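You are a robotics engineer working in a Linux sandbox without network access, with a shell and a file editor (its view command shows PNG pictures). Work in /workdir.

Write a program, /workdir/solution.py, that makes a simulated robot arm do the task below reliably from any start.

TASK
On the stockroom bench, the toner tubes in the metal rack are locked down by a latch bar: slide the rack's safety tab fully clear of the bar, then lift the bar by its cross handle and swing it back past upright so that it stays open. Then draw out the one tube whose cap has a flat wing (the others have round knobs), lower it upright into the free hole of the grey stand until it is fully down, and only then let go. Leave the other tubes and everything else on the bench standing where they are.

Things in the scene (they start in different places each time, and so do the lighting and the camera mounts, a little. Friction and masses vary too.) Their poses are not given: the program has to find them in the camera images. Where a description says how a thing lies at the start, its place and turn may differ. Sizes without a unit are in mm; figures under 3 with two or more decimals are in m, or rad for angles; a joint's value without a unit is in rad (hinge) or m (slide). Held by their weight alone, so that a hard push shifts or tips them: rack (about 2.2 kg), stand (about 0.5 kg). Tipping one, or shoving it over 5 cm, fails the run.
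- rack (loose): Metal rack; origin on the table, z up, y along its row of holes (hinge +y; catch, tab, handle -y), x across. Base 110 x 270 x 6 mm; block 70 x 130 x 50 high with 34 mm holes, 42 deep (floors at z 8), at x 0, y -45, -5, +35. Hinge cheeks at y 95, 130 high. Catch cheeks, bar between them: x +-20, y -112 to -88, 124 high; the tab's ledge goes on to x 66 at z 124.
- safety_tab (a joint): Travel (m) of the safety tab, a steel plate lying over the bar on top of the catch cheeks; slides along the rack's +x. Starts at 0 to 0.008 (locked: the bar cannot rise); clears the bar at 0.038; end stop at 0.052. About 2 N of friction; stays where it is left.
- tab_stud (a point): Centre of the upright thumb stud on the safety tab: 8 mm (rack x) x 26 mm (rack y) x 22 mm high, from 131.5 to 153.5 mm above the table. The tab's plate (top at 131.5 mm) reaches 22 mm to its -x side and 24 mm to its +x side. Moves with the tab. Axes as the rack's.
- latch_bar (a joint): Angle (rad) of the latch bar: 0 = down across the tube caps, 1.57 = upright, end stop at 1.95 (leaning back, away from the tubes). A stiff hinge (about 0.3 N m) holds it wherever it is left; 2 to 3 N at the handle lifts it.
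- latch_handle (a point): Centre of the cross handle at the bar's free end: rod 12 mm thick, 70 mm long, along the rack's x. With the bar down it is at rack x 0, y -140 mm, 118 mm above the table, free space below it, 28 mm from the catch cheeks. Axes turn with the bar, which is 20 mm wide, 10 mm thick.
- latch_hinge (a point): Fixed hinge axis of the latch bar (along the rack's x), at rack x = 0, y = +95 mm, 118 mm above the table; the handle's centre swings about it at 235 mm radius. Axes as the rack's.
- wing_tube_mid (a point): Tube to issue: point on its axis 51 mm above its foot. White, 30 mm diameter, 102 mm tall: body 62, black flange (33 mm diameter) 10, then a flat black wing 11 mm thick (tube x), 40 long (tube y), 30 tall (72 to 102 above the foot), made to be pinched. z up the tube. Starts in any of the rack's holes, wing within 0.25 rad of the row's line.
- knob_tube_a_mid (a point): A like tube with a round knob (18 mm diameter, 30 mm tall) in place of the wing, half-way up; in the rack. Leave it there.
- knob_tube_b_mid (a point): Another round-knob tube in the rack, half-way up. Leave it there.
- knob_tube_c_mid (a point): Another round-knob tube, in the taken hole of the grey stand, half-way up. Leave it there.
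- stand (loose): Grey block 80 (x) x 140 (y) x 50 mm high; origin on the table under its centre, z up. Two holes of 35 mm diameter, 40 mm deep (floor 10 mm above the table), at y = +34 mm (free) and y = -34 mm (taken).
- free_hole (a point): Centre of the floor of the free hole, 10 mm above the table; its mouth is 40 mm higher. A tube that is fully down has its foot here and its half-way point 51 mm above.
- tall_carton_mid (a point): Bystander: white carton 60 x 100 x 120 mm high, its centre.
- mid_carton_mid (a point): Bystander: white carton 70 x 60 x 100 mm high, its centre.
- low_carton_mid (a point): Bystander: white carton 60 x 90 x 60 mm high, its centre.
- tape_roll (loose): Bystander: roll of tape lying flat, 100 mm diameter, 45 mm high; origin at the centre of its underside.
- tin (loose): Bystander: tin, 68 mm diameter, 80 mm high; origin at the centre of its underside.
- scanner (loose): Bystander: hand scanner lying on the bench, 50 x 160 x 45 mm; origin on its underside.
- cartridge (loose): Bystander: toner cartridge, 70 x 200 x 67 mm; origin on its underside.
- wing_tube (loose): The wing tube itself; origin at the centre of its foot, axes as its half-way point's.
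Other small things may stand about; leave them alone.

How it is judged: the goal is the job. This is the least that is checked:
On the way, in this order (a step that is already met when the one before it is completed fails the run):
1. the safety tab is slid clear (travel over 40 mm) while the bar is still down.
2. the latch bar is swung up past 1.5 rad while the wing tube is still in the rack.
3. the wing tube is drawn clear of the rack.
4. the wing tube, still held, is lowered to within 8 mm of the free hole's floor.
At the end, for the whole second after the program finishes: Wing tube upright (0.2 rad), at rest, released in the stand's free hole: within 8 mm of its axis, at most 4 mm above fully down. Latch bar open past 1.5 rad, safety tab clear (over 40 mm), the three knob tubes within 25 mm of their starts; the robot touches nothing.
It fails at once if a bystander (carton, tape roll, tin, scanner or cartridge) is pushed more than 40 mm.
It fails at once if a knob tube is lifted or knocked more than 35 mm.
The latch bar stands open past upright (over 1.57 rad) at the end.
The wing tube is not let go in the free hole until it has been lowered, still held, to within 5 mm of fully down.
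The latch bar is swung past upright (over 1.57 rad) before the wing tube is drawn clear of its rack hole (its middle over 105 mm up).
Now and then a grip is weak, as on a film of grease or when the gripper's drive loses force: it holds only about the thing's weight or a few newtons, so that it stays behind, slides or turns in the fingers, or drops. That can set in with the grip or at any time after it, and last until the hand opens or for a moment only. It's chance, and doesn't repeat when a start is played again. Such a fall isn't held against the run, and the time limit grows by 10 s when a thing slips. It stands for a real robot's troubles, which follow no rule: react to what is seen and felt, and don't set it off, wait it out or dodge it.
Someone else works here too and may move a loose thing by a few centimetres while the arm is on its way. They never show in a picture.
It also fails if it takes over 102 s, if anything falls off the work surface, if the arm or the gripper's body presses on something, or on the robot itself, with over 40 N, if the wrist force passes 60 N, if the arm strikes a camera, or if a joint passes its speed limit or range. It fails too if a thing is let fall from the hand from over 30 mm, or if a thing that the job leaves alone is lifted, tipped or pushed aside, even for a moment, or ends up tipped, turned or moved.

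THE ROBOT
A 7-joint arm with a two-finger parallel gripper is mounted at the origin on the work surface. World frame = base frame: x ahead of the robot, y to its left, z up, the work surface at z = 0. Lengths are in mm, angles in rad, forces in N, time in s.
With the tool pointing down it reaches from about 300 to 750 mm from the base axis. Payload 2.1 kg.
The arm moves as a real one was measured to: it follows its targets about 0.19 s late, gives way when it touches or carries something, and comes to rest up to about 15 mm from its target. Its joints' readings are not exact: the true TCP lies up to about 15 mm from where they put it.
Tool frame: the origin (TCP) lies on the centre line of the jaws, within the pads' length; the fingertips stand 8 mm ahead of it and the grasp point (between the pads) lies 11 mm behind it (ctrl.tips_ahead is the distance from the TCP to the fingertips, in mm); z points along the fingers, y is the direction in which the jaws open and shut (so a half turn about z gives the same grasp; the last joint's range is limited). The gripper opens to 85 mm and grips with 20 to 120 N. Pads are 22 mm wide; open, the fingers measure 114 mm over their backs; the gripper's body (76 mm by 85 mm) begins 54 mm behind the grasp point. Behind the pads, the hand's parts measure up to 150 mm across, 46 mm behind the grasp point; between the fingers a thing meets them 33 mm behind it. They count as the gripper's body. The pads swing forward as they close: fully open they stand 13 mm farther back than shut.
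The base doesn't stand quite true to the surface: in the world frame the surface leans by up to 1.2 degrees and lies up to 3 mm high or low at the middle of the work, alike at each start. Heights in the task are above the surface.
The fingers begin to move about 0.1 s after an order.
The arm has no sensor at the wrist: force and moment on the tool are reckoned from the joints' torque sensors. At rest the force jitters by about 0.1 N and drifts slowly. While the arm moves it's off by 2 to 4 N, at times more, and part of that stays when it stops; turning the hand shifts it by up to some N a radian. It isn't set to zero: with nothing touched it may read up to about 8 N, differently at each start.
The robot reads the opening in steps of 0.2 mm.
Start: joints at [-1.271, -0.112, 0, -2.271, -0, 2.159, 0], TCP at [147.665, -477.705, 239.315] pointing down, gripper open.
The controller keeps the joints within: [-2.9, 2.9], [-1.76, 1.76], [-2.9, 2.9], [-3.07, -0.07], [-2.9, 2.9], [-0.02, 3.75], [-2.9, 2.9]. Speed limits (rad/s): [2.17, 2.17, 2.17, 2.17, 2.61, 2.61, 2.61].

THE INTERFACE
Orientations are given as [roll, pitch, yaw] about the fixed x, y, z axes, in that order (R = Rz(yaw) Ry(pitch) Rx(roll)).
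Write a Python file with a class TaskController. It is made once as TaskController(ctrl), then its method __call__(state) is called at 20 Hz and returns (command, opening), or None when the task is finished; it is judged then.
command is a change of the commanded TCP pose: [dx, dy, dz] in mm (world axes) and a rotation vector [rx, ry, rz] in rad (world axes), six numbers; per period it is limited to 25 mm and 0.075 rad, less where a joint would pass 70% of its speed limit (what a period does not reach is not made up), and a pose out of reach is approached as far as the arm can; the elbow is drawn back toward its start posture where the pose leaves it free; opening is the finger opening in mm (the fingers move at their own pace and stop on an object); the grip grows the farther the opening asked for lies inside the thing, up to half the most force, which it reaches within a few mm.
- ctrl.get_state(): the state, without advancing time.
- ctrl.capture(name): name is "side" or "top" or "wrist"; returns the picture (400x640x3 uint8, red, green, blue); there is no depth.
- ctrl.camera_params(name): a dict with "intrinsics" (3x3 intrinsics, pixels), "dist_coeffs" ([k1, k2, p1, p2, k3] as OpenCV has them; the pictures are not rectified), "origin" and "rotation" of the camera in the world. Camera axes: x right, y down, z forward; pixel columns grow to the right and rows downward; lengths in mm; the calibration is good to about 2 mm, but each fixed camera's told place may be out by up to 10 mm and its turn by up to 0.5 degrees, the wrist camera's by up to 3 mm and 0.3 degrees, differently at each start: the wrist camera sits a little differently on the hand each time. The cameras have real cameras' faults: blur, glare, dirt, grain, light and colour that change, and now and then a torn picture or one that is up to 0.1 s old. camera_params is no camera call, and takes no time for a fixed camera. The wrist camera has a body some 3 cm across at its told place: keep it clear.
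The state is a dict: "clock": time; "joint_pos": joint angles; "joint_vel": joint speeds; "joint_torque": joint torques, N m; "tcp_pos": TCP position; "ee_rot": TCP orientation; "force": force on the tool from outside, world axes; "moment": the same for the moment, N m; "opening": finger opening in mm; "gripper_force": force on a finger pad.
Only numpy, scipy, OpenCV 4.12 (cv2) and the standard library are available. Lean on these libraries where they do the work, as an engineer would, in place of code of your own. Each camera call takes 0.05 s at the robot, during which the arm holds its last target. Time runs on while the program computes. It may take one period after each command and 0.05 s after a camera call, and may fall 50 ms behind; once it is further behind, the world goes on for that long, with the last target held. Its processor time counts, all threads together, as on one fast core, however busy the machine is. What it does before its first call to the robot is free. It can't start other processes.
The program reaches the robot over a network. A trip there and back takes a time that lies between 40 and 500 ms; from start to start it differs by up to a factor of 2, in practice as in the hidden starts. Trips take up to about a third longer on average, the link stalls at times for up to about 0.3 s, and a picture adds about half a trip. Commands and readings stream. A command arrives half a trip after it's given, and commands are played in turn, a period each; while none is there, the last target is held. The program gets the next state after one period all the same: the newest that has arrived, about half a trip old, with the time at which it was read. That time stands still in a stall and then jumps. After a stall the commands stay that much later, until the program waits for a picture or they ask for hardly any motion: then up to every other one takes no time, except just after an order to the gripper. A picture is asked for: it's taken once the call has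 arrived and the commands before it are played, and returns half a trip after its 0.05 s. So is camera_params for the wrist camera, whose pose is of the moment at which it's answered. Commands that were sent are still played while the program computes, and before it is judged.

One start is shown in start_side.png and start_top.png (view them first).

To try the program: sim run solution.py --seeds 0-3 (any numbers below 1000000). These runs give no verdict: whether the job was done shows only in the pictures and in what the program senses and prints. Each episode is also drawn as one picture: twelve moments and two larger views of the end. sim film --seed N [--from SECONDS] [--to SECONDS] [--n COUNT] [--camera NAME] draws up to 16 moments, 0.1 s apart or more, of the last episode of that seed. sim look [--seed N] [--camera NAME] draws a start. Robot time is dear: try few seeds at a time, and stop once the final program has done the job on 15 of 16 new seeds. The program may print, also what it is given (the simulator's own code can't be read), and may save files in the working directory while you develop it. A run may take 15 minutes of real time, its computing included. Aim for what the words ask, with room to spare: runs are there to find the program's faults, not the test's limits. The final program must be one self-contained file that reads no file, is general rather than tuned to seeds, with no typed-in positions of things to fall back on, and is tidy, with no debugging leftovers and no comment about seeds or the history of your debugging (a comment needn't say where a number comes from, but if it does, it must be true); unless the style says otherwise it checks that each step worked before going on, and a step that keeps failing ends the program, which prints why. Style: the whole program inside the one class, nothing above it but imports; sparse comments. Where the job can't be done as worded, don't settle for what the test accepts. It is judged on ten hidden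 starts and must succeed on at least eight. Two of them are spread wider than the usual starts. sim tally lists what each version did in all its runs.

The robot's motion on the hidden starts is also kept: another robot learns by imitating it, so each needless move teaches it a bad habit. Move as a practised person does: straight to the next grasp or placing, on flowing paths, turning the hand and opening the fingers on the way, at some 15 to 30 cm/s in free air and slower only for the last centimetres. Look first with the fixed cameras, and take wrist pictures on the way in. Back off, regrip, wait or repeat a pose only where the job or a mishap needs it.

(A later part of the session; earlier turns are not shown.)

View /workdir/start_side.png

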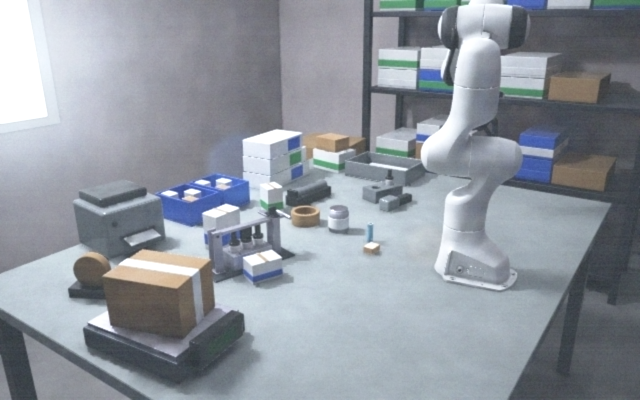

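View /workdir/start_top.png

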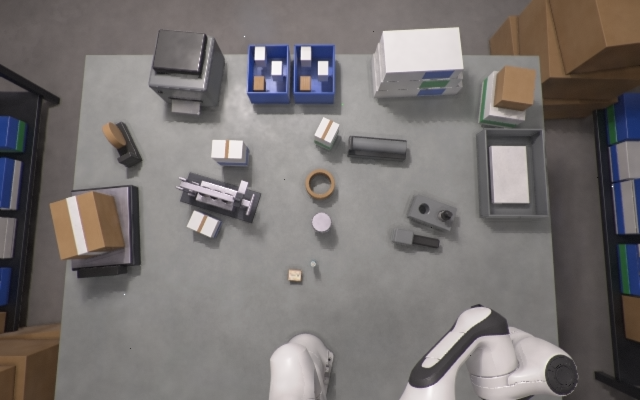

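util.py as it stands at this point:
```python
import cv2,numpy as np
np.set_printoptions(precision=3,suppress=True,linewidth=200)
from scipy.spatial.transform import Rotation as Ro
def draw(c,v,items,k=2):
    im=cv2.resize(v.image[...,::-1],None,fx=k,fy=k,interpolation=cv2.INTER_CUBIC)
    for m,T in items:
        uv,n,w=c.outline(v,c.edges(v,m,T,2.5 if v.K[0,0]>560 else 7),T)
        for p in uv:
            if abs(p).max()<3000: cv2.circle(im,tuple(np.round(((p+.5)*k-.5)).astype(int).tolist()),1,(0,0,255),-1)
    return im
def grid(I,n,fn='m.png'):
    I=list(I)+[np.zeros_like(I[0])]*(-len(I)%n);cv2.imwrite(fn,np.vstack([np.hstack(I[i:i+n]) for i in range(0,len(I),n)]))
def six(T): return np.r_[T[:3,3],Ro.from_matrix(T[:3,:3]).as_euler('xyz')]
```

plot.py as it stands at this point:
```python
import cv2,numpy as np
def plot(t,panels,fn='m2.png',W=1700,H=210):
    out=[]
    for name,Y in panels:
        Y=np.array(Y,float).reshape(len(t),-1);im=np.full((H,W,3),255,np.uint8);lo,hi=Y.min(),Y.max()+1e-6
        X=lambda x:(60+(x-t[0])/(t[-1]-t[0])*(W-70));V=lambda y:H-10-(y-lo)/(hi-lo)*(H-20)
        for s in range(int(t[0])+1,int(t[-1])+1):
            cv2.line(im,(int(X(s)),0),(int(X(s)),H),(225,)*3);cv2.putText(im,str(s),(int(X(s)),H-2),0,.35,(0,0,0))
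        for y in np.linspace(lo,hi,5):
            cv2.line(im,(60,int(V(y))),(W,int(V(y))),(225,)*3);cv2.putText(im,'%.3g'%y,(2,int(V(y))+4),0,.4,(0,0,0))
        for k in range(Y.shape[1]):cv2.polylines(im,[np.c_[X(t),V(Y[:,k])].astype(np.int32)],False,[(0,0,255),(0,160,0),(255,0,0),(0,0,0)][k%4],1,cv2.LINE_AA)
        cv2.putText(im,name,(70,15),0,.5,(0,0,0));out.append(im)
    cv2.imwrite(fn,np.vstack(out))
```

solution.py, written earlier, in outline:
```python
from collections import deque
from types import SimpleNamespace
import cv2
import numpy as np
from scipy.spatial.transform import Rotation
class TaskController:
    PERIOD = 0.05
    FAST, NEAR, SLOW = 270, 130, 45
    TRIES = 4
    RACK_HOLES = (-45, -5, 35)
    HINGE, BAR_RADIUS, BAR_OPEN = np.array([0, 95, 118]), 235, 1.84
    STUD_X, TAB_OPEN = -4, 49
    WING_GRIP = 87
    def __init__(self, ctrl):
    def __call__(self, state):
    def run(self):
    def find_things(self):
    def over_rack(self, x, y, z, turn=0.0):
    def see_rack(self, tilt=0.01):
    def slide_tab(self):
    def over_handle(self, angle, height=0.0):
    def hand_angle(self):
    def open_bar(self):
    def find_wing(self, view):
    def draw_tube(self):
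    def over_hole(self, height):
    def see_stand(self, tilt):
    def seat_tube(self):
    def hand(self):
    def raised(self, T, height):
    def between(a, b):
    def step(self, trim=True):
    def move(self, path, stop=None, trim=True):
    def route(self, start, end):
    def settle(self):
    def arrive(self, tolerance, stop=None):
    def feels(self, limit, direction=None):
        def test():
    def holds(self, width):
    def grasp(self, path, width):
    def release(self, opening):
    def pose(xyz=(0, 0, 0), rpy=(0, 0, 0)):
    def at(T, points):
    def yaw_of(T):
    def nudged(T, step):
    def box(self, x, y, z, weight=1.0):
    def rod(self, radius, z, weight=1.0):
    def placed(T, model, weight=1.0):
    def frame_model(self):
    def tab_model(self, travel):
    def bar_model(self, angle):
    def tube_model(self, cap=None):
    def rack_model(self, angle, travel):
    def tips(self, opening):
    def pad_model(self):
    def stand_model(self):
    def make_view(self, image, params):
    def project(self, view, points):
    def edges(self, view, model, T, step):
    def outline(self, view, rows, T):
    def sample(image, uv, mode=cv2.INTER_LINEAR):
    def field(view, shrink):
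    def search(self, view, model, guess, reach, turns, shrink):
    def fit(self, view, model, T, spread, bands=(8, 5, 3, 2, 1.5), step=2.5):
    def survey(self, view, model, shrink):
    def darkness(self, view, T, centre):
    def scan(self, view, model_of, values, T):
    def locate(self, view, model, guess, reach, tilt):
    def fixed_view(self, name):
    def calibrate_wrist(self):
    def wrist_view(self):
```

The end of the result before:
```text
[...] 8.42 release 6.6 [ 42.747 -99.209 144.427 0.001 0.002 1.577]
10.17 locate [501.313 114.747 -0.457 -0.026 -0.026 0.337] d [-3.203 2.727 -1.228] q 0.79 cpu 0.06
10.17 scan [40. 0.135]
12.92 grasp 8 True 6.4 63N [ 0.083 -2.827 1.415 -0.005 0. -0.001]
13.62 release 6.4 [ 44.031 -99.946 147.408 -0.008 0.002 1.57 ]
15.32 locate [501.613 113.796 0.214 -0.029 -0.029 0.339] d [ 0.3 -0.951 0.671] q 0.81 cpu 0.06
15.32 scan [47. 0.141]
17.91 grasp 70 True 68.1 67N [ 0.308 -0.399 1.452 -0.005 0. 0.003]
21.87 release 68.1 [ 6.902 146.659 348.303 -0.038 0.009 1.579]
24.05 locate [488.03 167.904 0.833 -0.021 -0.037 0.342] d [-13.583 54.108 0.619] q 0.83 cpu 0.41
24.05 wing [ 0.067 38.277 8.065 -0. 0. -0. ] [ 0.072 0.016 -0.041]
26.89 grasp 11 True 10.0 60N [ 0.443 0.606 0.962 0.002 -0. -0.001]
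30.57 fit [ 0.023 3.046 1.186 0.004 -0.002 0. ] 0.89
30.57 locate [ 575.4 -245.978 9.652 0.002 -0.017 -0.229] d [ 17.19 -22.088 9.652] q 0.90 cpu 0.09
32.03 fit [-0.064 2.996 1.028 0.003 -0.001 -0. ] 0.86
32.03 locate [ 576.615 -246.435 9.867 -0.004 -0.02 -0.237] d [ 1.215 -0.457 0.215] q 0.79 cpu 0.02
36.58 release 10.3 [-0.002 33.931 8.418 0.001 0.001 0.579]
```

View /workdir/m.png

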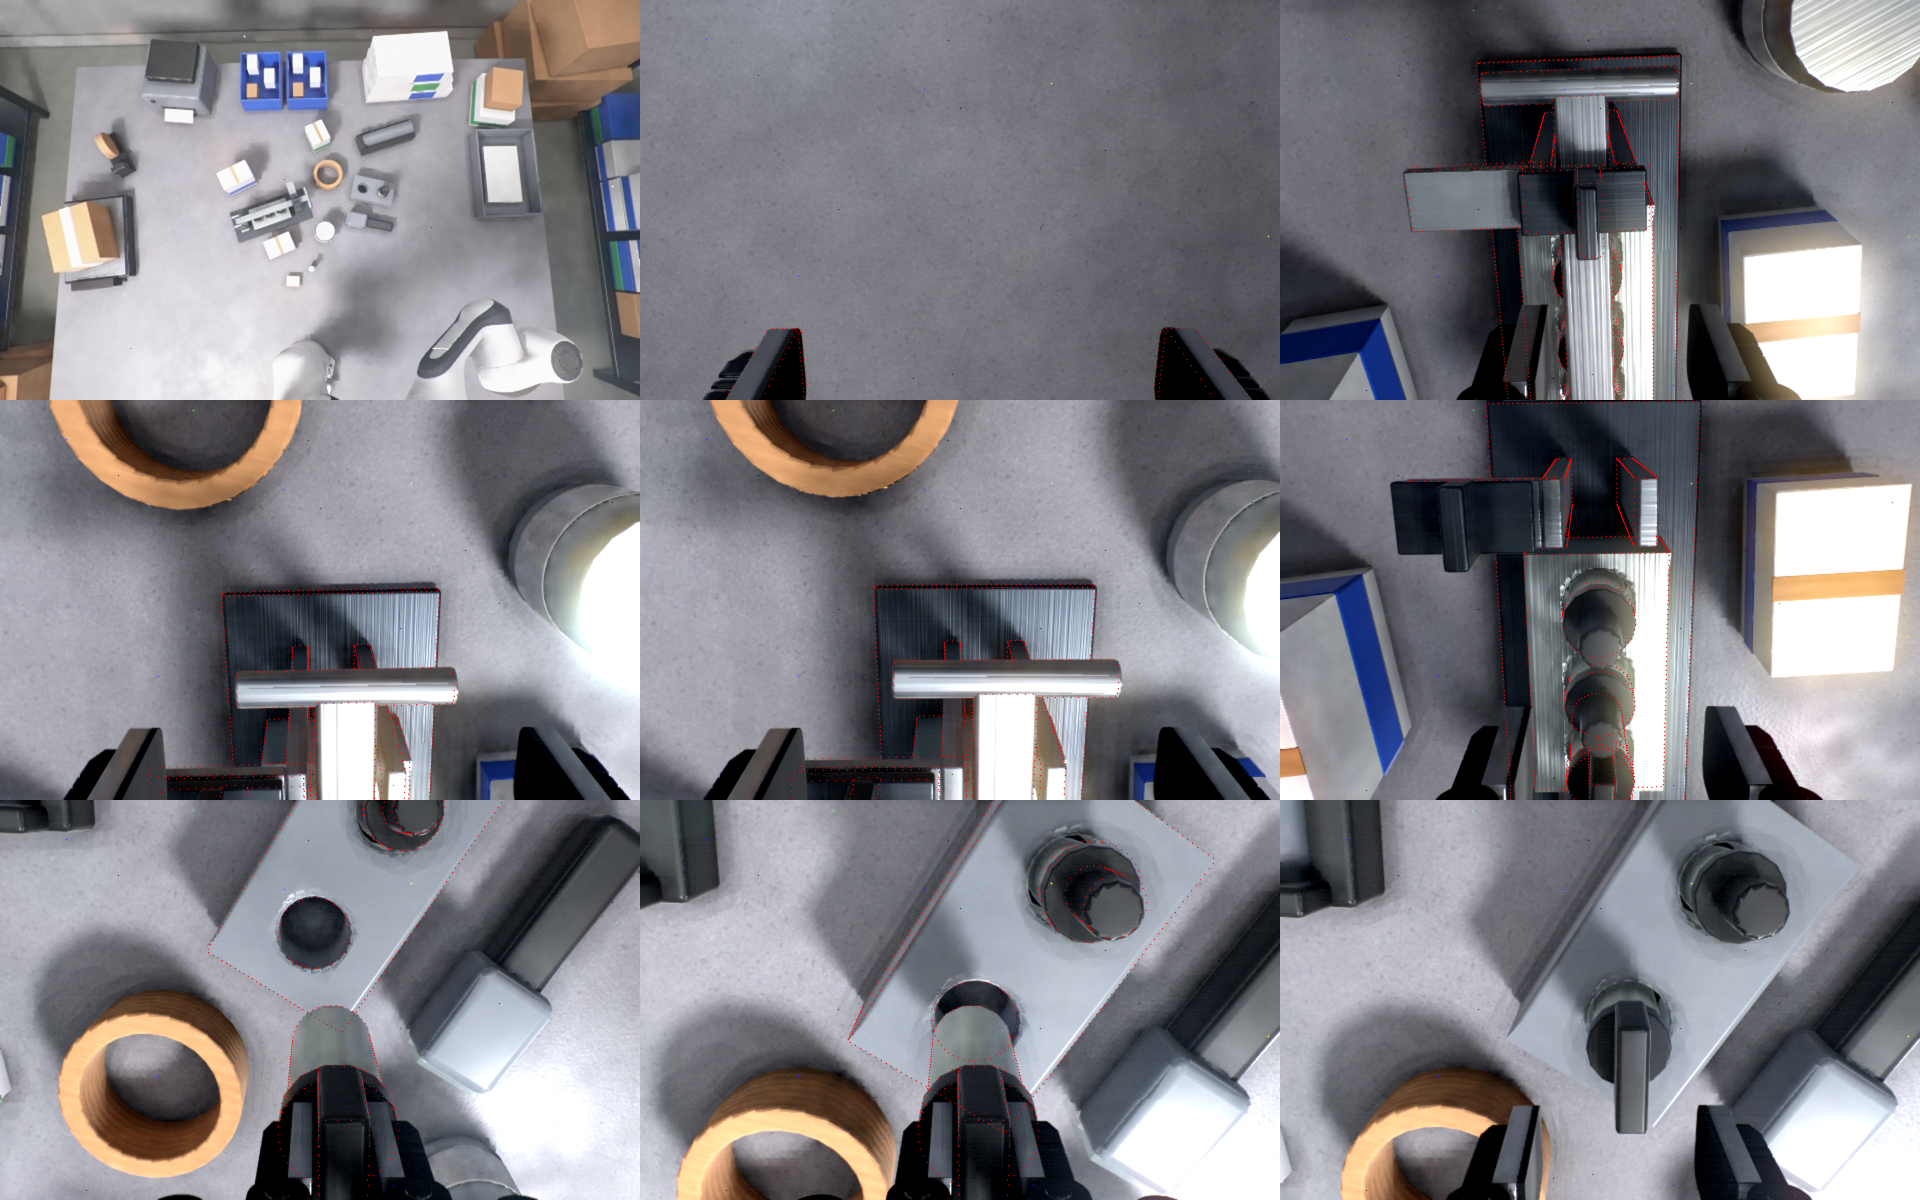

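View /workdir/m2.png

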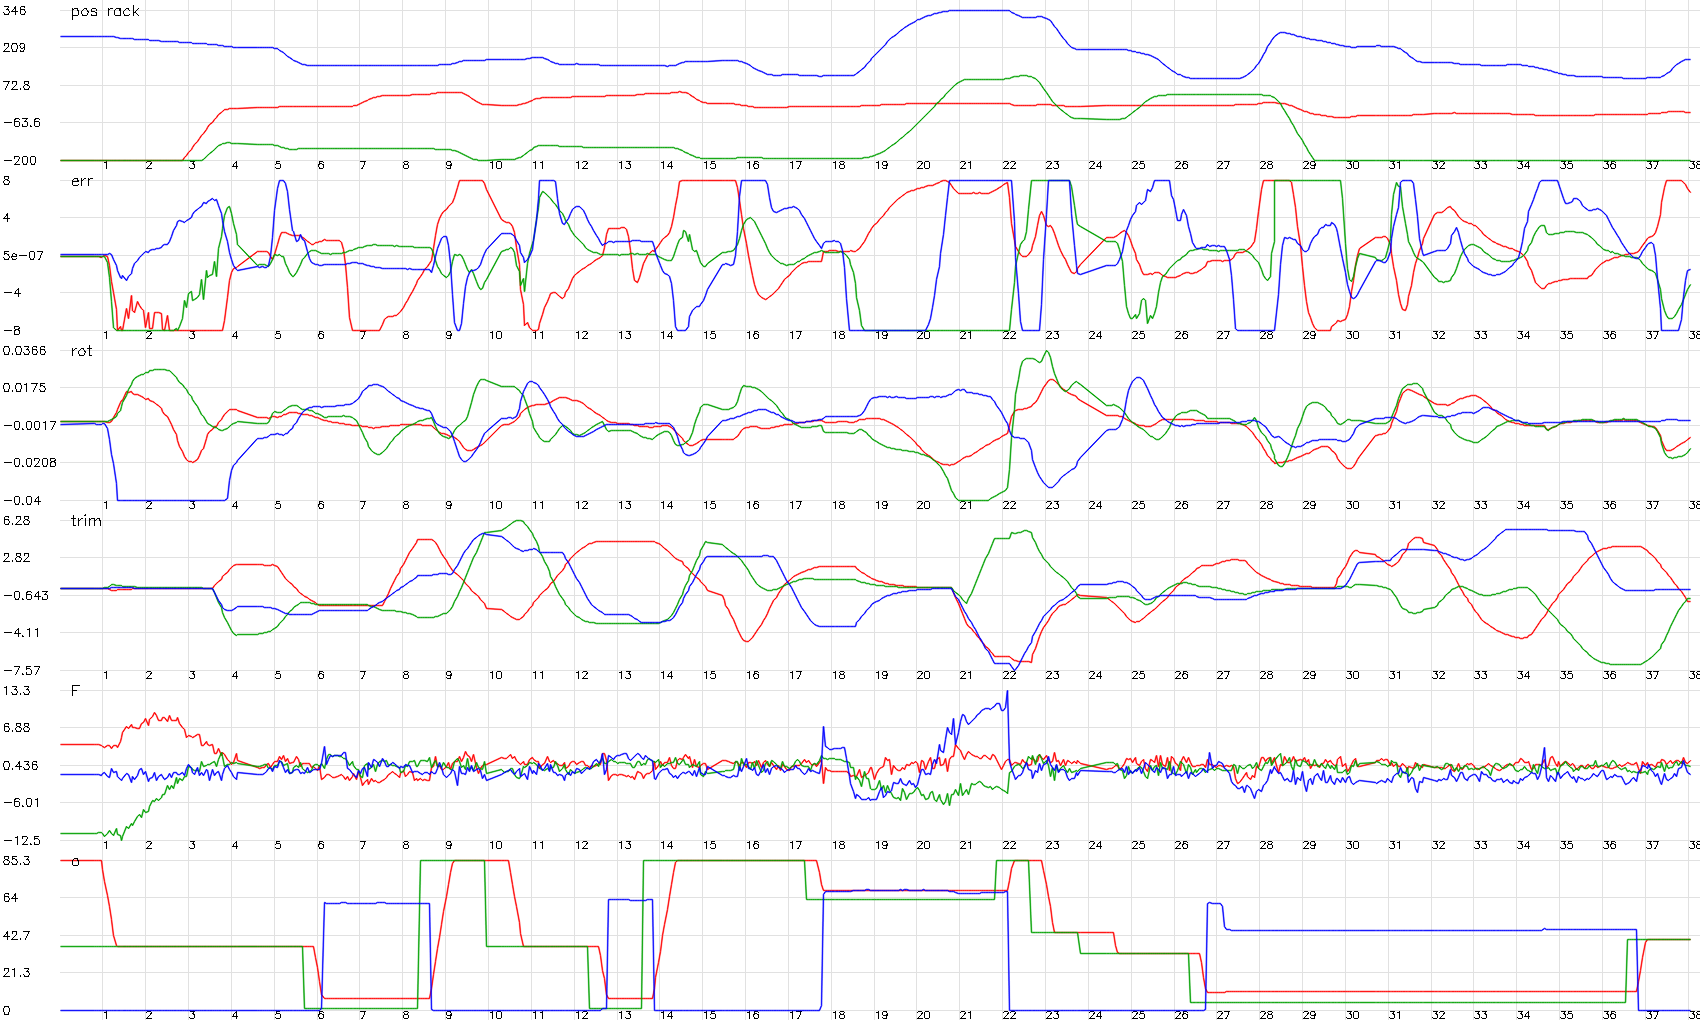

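```bash
cd /workdir; sim film --seed 1 --from 17.5 --to 24 --n 12 --camera side; sim film --seed 1 --from 17.5 --to 24 --n 12 --camera wrist; ls -t pics | head -2
```

```text
picture: /workdir/pics/part_0_1.png
picture: /workdir/pics/part_1_1.png
part_1_1.png
part_0_1.png
```

View /workdir/pics/part_0_1.png

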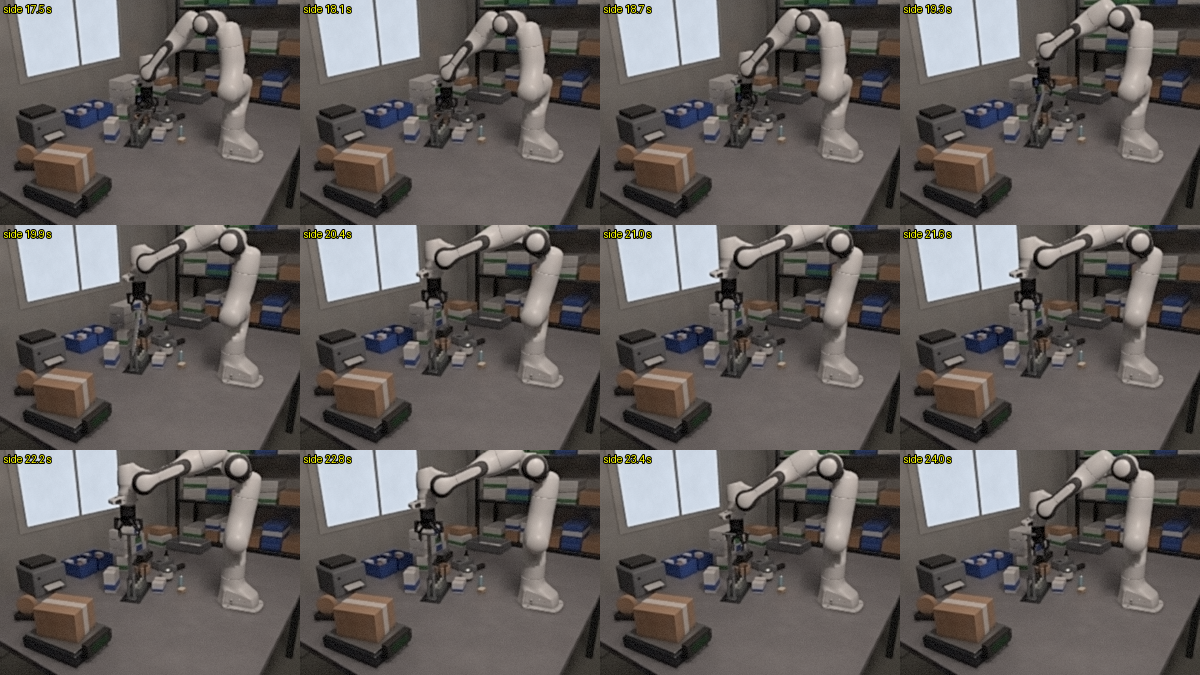

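```bash
cd /workdir; cp d/s1.pkl d/first1.pkl; cat > kin.py <<'E'
import numpy as np
from scipy.spatial.transform import Rotation as Ro
def fk(q,tool=0):
    T=np.eye(4);Z=[];O=[]
    for a,d,al,t in zip((0,0,0,82.5,-82.5,0,88),(333,0,316,0,384,0,0),np.array((0,-1,1,1,-1,1,1))*np.pi/2,q):
        ca,sa,c,s=np.cos(al),np.sin(al),np.cos(t),np.sin(t)
        T=T@np.array([[c,-s,0,a],[s*ca,c*ca,-sa,-sa*d],[s*sa,c*sa,ca,ca*d],[0,0,0,1]]);Z.append(T[:3,2]);O.append(T[:3,3])
    return T,np.array(Z),np.array(O)
def jac(q,p):
    T,Z,O=fk(q);return np.vstack([np.cross(Z,p-O).T,Z.T])
E
cat > t7.py <<'E'
import pickle
from util import *
from kin import *
from plot import plot
from solution import TaskController as C
c=C.__new__(C);L,V,ev=pickle.load(open('d/first1.pkl','rb'))
for l in L[::200]: T=fk(l[0]['joint_pos'])[0];print(c.at(np.linalg.inv(T),l[0]['tcp_pos']))
t=np.array([l[0]['clock'] for l in L]);H=[c.pose(l[0]['tcp_pos'],l[0]['ee_rot'])@np.diag([1.,-1,-1,1]) for l in L]
E=[]
for i,l in enumerate(L):
    k=max(0,np.searchsorted(t,t[i]-.36)-0);E.append(np.linalg.pinv(jac(l[0]['joint_pos'],l[0]['tcp_pos']))@c.between(H[i],L[min(k,i-1)][2]))
E=np.array(E);Q=np.array([l[0]['joint_vel'] for l in L])
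plot(t,[(str(j+1),np.c_[E[:,j].clip(-.025,.025),(Q[:,j]*.3).clip(-.025,.025),0*t]) for j in range(7)],H=170)
E
python3 t7.py
```

View /workdir/m2.png

```text
[  0.   -0.  272.4]
[  0.    0.  272.4]
[  0.    0.  272.4]
[  0.    0.  272.4]
```

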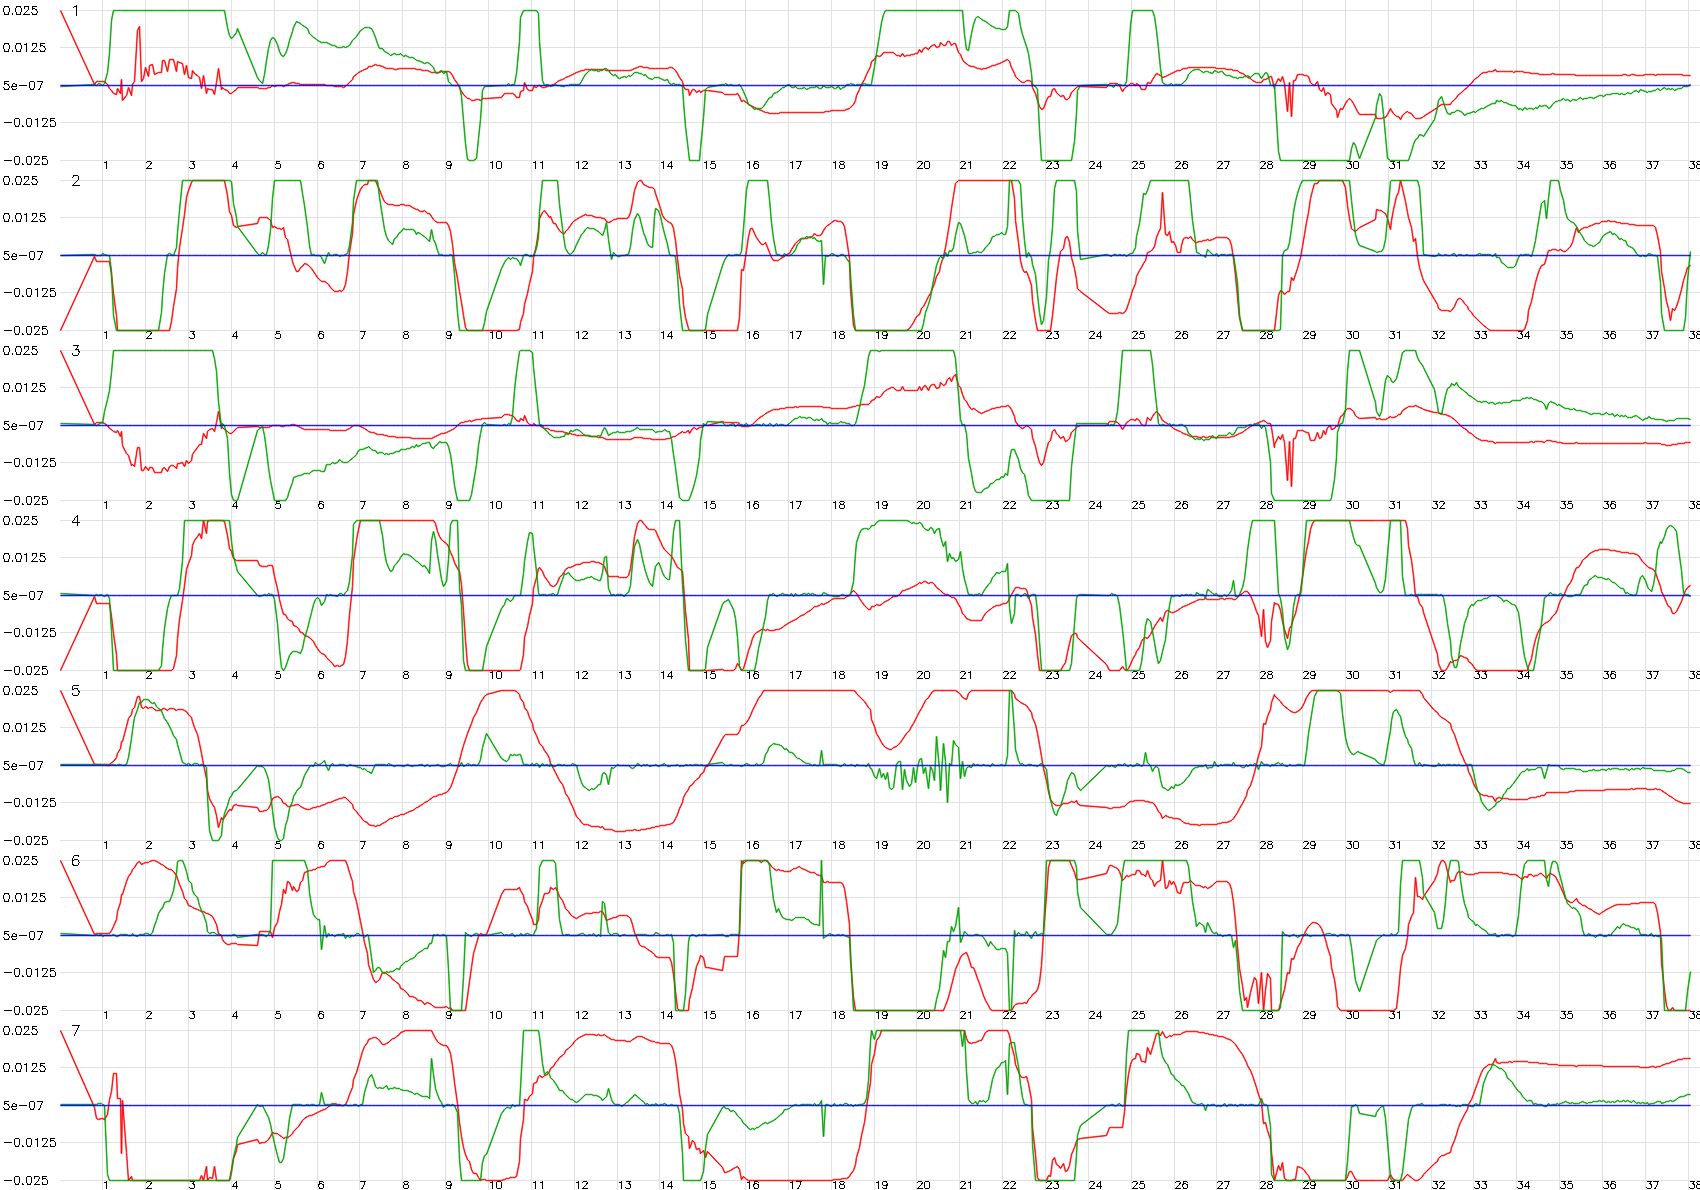

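```bash
cd /workdir; cat > t8.py <<'E'
import pickle
from util import *
from kin import *
from plot import plot
from scipy.optimize import least_squares
from solution import TaskController as C
c=C.__new__(C)
L1=pickle.load(open('d/first1.pkl','rb'))[0];L0=[(l[0],None,c.pose(l[1],(0,0,l[2]))) for l in pickle.load(open('d/p1.pkl','rb'))[0]]
Kq=np.array([40,30,50,25,35,25,10.]);Dq=np.array([4,6,5,5,3,2,1.])
for L in (L0,L1):
  t=np.array([l[0]['clock'] for l in L]);H=[c.pose(l[0]['tcp_pos'],l[0]['ee_rot'])@np.diag([1.,-1,-1,1]) for l in L]
  S=np.r_[[1e-3]*3,1,1,1];J=np.array([jac(l[0]['joint_pos'],l[0]['tcp_pos'])*S[:,None] for l in L]);Q=np.array([l[0]['joint_vel'] for l in L]);Ji=np.linalg.pinv(J);Vv=np.einsum('nij,nj->ni',J,Q)
  print('dt hist',np.histogram(np.diff(t),[-1,.001,.04,.06,.11,.2,5])[0])
  for lag in (2,3,5,4):
    E=np.array([c.between(H[i],L[max(i-lag,0)][2])*S for i in range(len(L))])
    ok=np.array([l[0]['gripper_force']<1 or 29<l[0]['clock']<34.3 for l in L])&(np.linalg.norm(Vv[:,:3],axis=1)<.06)
    def tau(x):
        W=E*np.repeat(x[:2],3)-Vv*np.repeat(x[2:4],3)
        return np.einsum('nij,ni->nj',J,W)+Kq*np.einsum('nij,nj->ni',Ji,E)-x[4]*Dq*Q
    M=(abs(Q)>.012)&ok[:,None];M[:,[0,2]]=False
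    r=least_squares(lambda x:(tau(x)-x[5:12]*np.sign(Q)-x[12:])[M],np.r_[400,15,37,2,1,[.5]*7,[0]*7],loss='soft_l1',f_scale=.1)
    print(lag,r.x,np.std(r.fun))
T=tau(np.r_[750,15,37,2,1])
T=tau(r.x)
plot(t,[(str(j+1),np.c_[T[:,j].clip(-2.5,2.5),(Q[:,j]*20).clip(-2,2),0*t]) for j in range(7)],H=170)
E
python3 t8.py
```

View /workdir/m2.png

```text
dt hist [  5   2 451   2   1   9]
2 [-74.53   -9.585 -12.141  -0.878   0.736  60.156   0.881 -37.132   0.549   0.511   0.483   0.051 -23.793  -0.815 -10.028   0.026   0.227  -0.011   0.023] 0.2427266037204968
3 [ -49.605   -9.517   -8.274   -0.828    0.707 -346.204    0.669  -85.261    0.548    0.513    0.497    0.05   344.58    -0.594    0.998    0.003    0.215   -0.037    0.021] 0.18855387835617354
5 [  109.508    -8.997     6.225    -0.614     0.63  -1922.444     0.324  -449.669     0.541     0.535     0.525     0.051  -377.378    -0.253    -9.787    -0.107     0.194    -0.194     0.013] 0.11097358456048459
4 [    5.866    -9.376    -1.906    -0.756     0.676  3212.877     0.481   234.675     0.552     0.52      0.509     0.05  -3165.28     -0.405    21.742    -0.045     0.205    -0.1       0.016] 0.14403866852786815
dt hist [  0  18 660  19   0   7]
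2 [ -55.284    0.886  -25.307    2.693    1.004 -422.073    0.467  912.3      0.478    0.811    0.842    0.187   -4.414   -0.213    9.462   -0.203    0.281   -0.245   -0.044] 0.25771293777345405
3 [ -51.321    4.001  -24.024    3.123    0.954 1771.886    0.459 1362.435    0.457    0.808    0.862    0.206  765.769   -0.221   11.563   -0.176    0.275   -0.248   -0.037] 0.21413151080549678
5 [ -22.598    3.756  -13.911    1.019    0.716 2432.134    0.445 2989.528    0.445    0.767    0.742    0.208 -268.673   -0.234  -32.449   -0.131    0.25    -0.178   -0.024] 0.14967655836707028
4 [  -44.345     5.577   -19.962     2.195     0.854 -3070.341     0.447  1156.39      0.437     0.807     0.849     0.223 -1246.244    -0.224     4.484    -0.148     0.26     -0.23     -0.027] 0.17534036415942192
```

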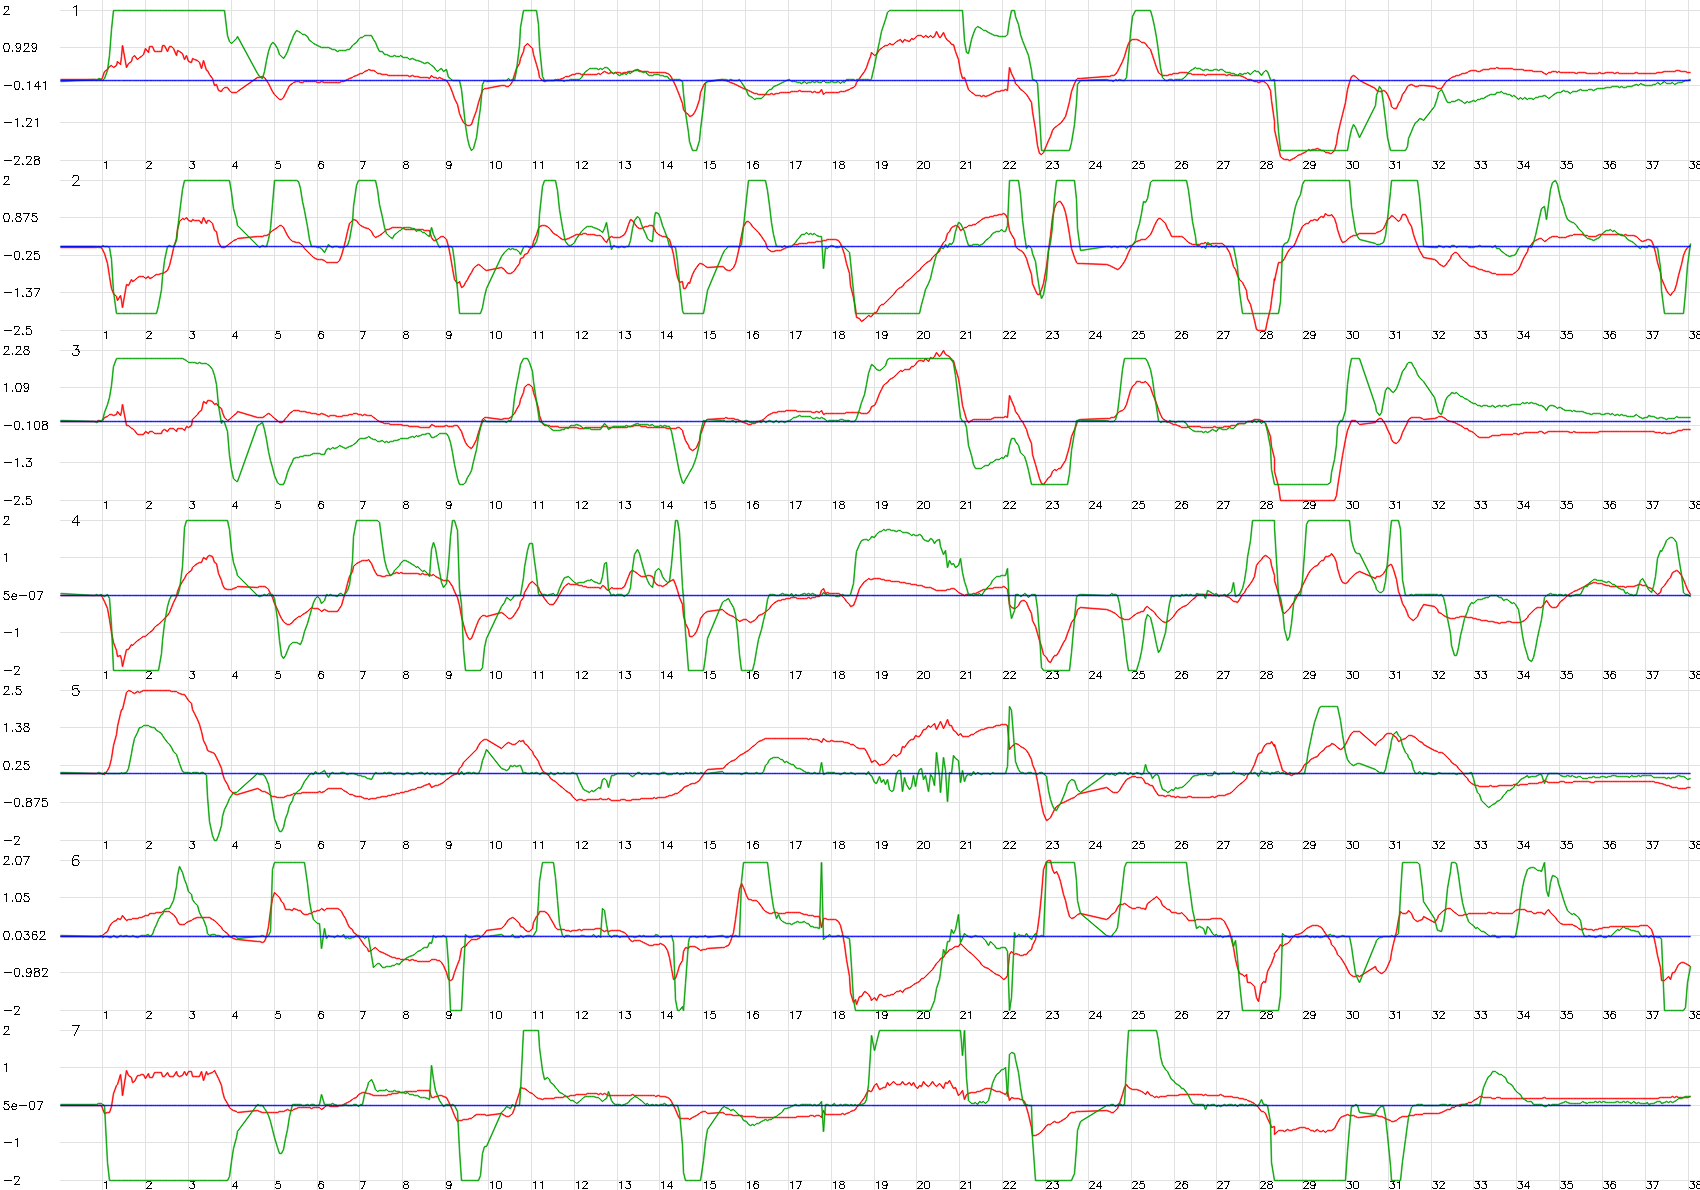

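```bash
cd /workdir; cat > arm.py <<'E'
import numpy as np,cv2
from kin import fk
Q0=np.array([-1.271,-0.112,0,-2.271,0,2.159,0]);Kq=np.array([40,30,50,25,35,25,10.]);Dq=np.array([4,6,5,5,3,2,1.])
def FK(q):
    T,Z,O=fk(q);T=T.copy();T[:3,3]+=272.4*T[:3,2];J=np.vstack([np.cross(Z,T[:3,3]-O).T/1e3,Z.T]);return T@np.diag([1.,-1,-1,1]),J
def diff(a,b): return np.r_[(b[:3,3]-a[:3,3])/1e3,cv2.Rodrigues(b[:3,:3]@a[:3,:3].T)[0][:,0]]
class Arm:
    def __init__(s,x,q=Q0): s.x=x;s.q=q.copy();s.qd=q.copy();s.v=np.zeros(7);s.T,s.J=FK(q)
    def cmd(s,T):
        H,J=FK(s.qd);P=J.T@np.linalg.inv(J@J.T);n=s.x[11]*(Q0-s.qd);s.qd=s.qd+P@(diff(H,T)-J@n)+n;s.qd=s.qd+P@diff(FK(s.qd)[0],T)
    def tick(s):
        x=s.x;J=s.J;K=J.T*np.repeat(x[:2],3)@J+np.diag(Kq);D=J.T*np.repeat([x[2],2],3)@J+np.diag(Dq*x[3])+.025*K;f=x[4:11];b=K@(s.qd-s.q);v=s.v
        for _ in range(25):
            for j in range(7):
                r=b[j]-D[j]@v+D[j,j]*v[j];v[j]=(r-max(-f[j],min(f[j],r)))/D[j,j]
        s.q=s.q+.05*v;s.T,s.J=FK(s.q)
E
cat > t9.py <<'E'
import pickle,sys
from util import *
from arm import *
from plot import plot
from scipy.optimize import least_squares
from solution import TaskController as C
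c=C.__new__(C)
L1=pickle.load(open('d/first1.pkl','rb'))[0];L0=[(l[0],None,c.pose(l[1],(0,0,l[2]))) for l in pickle.load(open('d/p1.pkl','rb'))[0]]
L=(L0,L1)[int(sys.argv[1])];lag=int(sys.argv[2])
t=np.array([l[0]['clock'] for l in L]);H=[c.pose(l[0]['tcp_pos'],l[0]['ee_rot'])@np.diag([1.,-1,-1,1]) for l in L]
P=np.array([h[:3,3] for h in H]);sp=np.linalg.norm(np.gradient(P,axis=0),axis=1)*20;sp=np.convolve(sp,np.ones(5)/5,'same')
w=np.array([(l[0]['gripper_force']<1 and not 22<l[0]['clock']<23) or 29<l[0]['clock']<34.3 for l in L])/(1+(sp/25)**2)
def run(x):
    a=Arm(x);o=[]
    for i in range(len(L)):
        if i and t[i]-t[i-1]>.2:
            a.cmd(L[i-1][2])
            for _ in range(int((t[i]-t[i-1])/.05)-1):a.tick()
        a.cmd(L[max(0,i-lag)][2]);a.tick();o.append(diff(H[i],a.T))
    return np.array(o)*np.repeat([1e3,200],3)
x0=np.r_[750,15,37,1,[.5]*7,.02]
r=least_squares(lambda z:np.r_[(run(x0*np.exp(z))*w[:,None]).ravel(),z],np.zeros(12)+.01,diff_step=None,x_scale=1,loss='soft_l1',max_nfev=12)
x=x0*np.exp(r.x);E=np.array([diff(L[max(0,i-6)][2],H[i]) for i in range(len(L))])*np.repeat([1e3,200],3);R=run(x)
print(sys.argv,x,'resid',(R*w[:,None]).std(0),'raw',(E*w[:,None]).std(0))
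plot(t,[(str(j),np.c_[E[:,j],E[:,j]+R[:,j]].clip(-9,9)) for j in range(6)],f'a{sys.argv[1]}{lag}.png',H=150)
E
export OMP_NUM_THREADS=1; for a in "0 3" "0 4" "1 3" "1 4"; do python3 t9.py $a & done; wait
```

```text
['t9.py', '0', '4'] [558.333   5.197  24.178   1.811   0.351   0.193   0.328   0.426   0.138   0.759   0.21    0.001] resid [0.918 1.073 0.562 1.61  0.617 4.068] raw [1.182 0.888 1.007 1.644 1.966 7.746]
['t9.py', '0', '3'] [687.193   4.748  51.917   2.009   0.379   0.152   0.394   0.46    0.047   0.815   0.212   0.001] resid [0.956 1.116 0.679 1.643 0.533 4.908] raw [1.182 0.888 1.007 1.644 1.966 7.746]
['t9.py', '1', '3'] [355.655   5.809  52.128   1.277   0.492   0.22    0.069   0.924   0.61    0.699   0.19    0.01 ] resid [0.86  0.852 1.452 1.035 0.418 0.551] raw [1.588 0.779 1.273 1.103 0.911 0.737]
['t9.py', '1', '4'] [386.642   9.314  42.953   0.915   0.242   0.35    0.172   0.821   0.566   0.721   0.304   0.001] resid [0.882 0.892 1.278 0.972 0.364 0.306] raw [1.588 0.779 1.273 1.103 0.911 0.737]
```

```bash
cd /workdir; cat > t10.py <<'E'
import sys
from util import *
from arm import *
from collections import deque
from types import SimpleNamespace as N
from solution import TaskController as C
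from multiprocessing import Pool
class B(C):
    def step(self,trim=True):
        ki,kp,kr,dz,ff=self.g
        self.trail.append(self.goal);pt=(0,0,-87)
        motion=self.at(self.goal,pt)-self.at(self.trail[0],pt);travel=np.linalg.norm(motion)
        e=self.at(self.trail[3],pt)-self.at(self.hand(),pt)
        if travel>80: self.trim*=.9;e*=0
        elif travel>1: e-=motion*(motion@e)/travel**2
        e=np.clip(e,-4,4);e*=max(0,1-dz/(np.linalg.norm(e)+1e-9))
        self.trim[:3]+=ki*e
        if travel<=80: self.trim[3:]+=kr*np.clip(self.between(self.hand(),self.trail[3])[3:],-.03,.03)
        self.p+=.5*(kp*e+ff*motion/(travel+3)-self.p)
        self.sent=self.nudged(self.goal,self.trim+np.r_[self.p,0,0,0]);return 0,0
    def run(s):
        r=s.r;X=s.X;G=lambda z,d=(0,0):s.pose((X[0]+d[0],X[1]+d[1],z+87),(0,0,1.5))
        d=r.normal(0,14,2);yield from s.move(s.route(s.goal,G(135,d)));yield from s.settle()
        for _ in range(6):s.trail.append(s.goal);yield 0,0
        s.t0=s.state['clock'];d=r.normal(0,1,2)
        yield from s.move([(G(115,d),130),(G(66,d),130)]);yield from s.settle()
        for _ in range(5):s.trail.append(s.goal);yield 0,0
        yield from s.move([(G(45),30),(G(10),45)])
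def trial(a):
    g,seed=a;r=np.random.default_rng(seed)
    x=np.array([420,9,40,1.1,.35,.3,.25,.7,.5,.72,.25,.01])*np.exp(r.normal(0,.22,12));arm=Arm(x)
    c=C.__new__(C)
    for u in np.linspace(0,1,30): arm.cmd(c.pose(np.array([148,-478,240])*(1-u)+u*np.array([540,200,270]),(0,0,-1.27+u*2.77)))
    arm.q=arm.qd.copy();arm.tick();arm.q=arm.qd.copy();arm.tick()
    S=lambda i:dict(clock=i*.05,tcp_pos=arm.T[:3,3],ee_rot=Ro.from_matrix(arm.T[:3,:3]@np.diag([1,-1,-1])).as_euler('xyz'),force=np.zeros(3))
    b=B(N(get_state=lambda:S(0)));b.g=g;b.r=r;b.p=np.zeros(3);b.X=r.uniform([350,-380],[660,-130]);q=deque([b.sent]*r.integers(3,6))
    for i in range(1,400):
        if b(S(i)) is None:break
        q.append(b.sent);arm.cmd(q.popleft());arm.tick();f=c.at(arm.T,(0,0,-87))
        if f[2]<50:break
    return np.linalg.norm(f[:2]-b.X),i*.05-b.t0
with Pool(4) as p:
  for g in [(0,0,0,0,0),(.09,0,.09,0,0),(.09,0,0,0,0),(.05,0,0,0,0),(.09,.5,0,0,0),(.09,.5,.04,0,0),(.14,.5,0,0,0),(.14,.8,0,.3,0),(.09,.8,0,0,0),(.05,.5,0,0,0),(.05,.8,0,0,0)]:
    o=np.array(p.map(trial,[(g,s) for s in range(60)]));print(g,np.percentile(o[:,0],[50,90,100]),o[:,1].mean().round(2))
E
OMP_NUM_THREADS=1 python3 t10.py
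```

```text
(0, 0, 0, 0, 0) [1.499 2.708 4.38 ] 2.41
(0.09, 0, 0.09, 0, 0) [0.601 1.574 3.107] 2.37
(0.09, 0, 0, 0, 0) [0.522 1.36  2.536] 2.37
(0.05, 0, 0, 0, 0) [0.463 1.284 2.736] 2.38
(0.09, 0.5, 0, 0, 0) [0.414 1.012 2.038] 2.38
(0.09, 0.5, 0.04, 0, 0) [0.517 1.081 2.657] 2.37
(0.14, 0.5, 0, 0, 0) [0.422 1.166 2.097] 2.36
(0.14, 0.8, 0, 0.3, 0) [0.481 1.202 2.071] 2.37
(0.09, 0.8, 0, 0, 0) [0.393 0.899 1.93 ] 2.38
(0.05, 0.5, 0, 0, 0) [0.308 0.699 1.328] 2.38
(0.05, 0.8, 0, 0, 0) [0.298 0.71  1.141] 2.39
```

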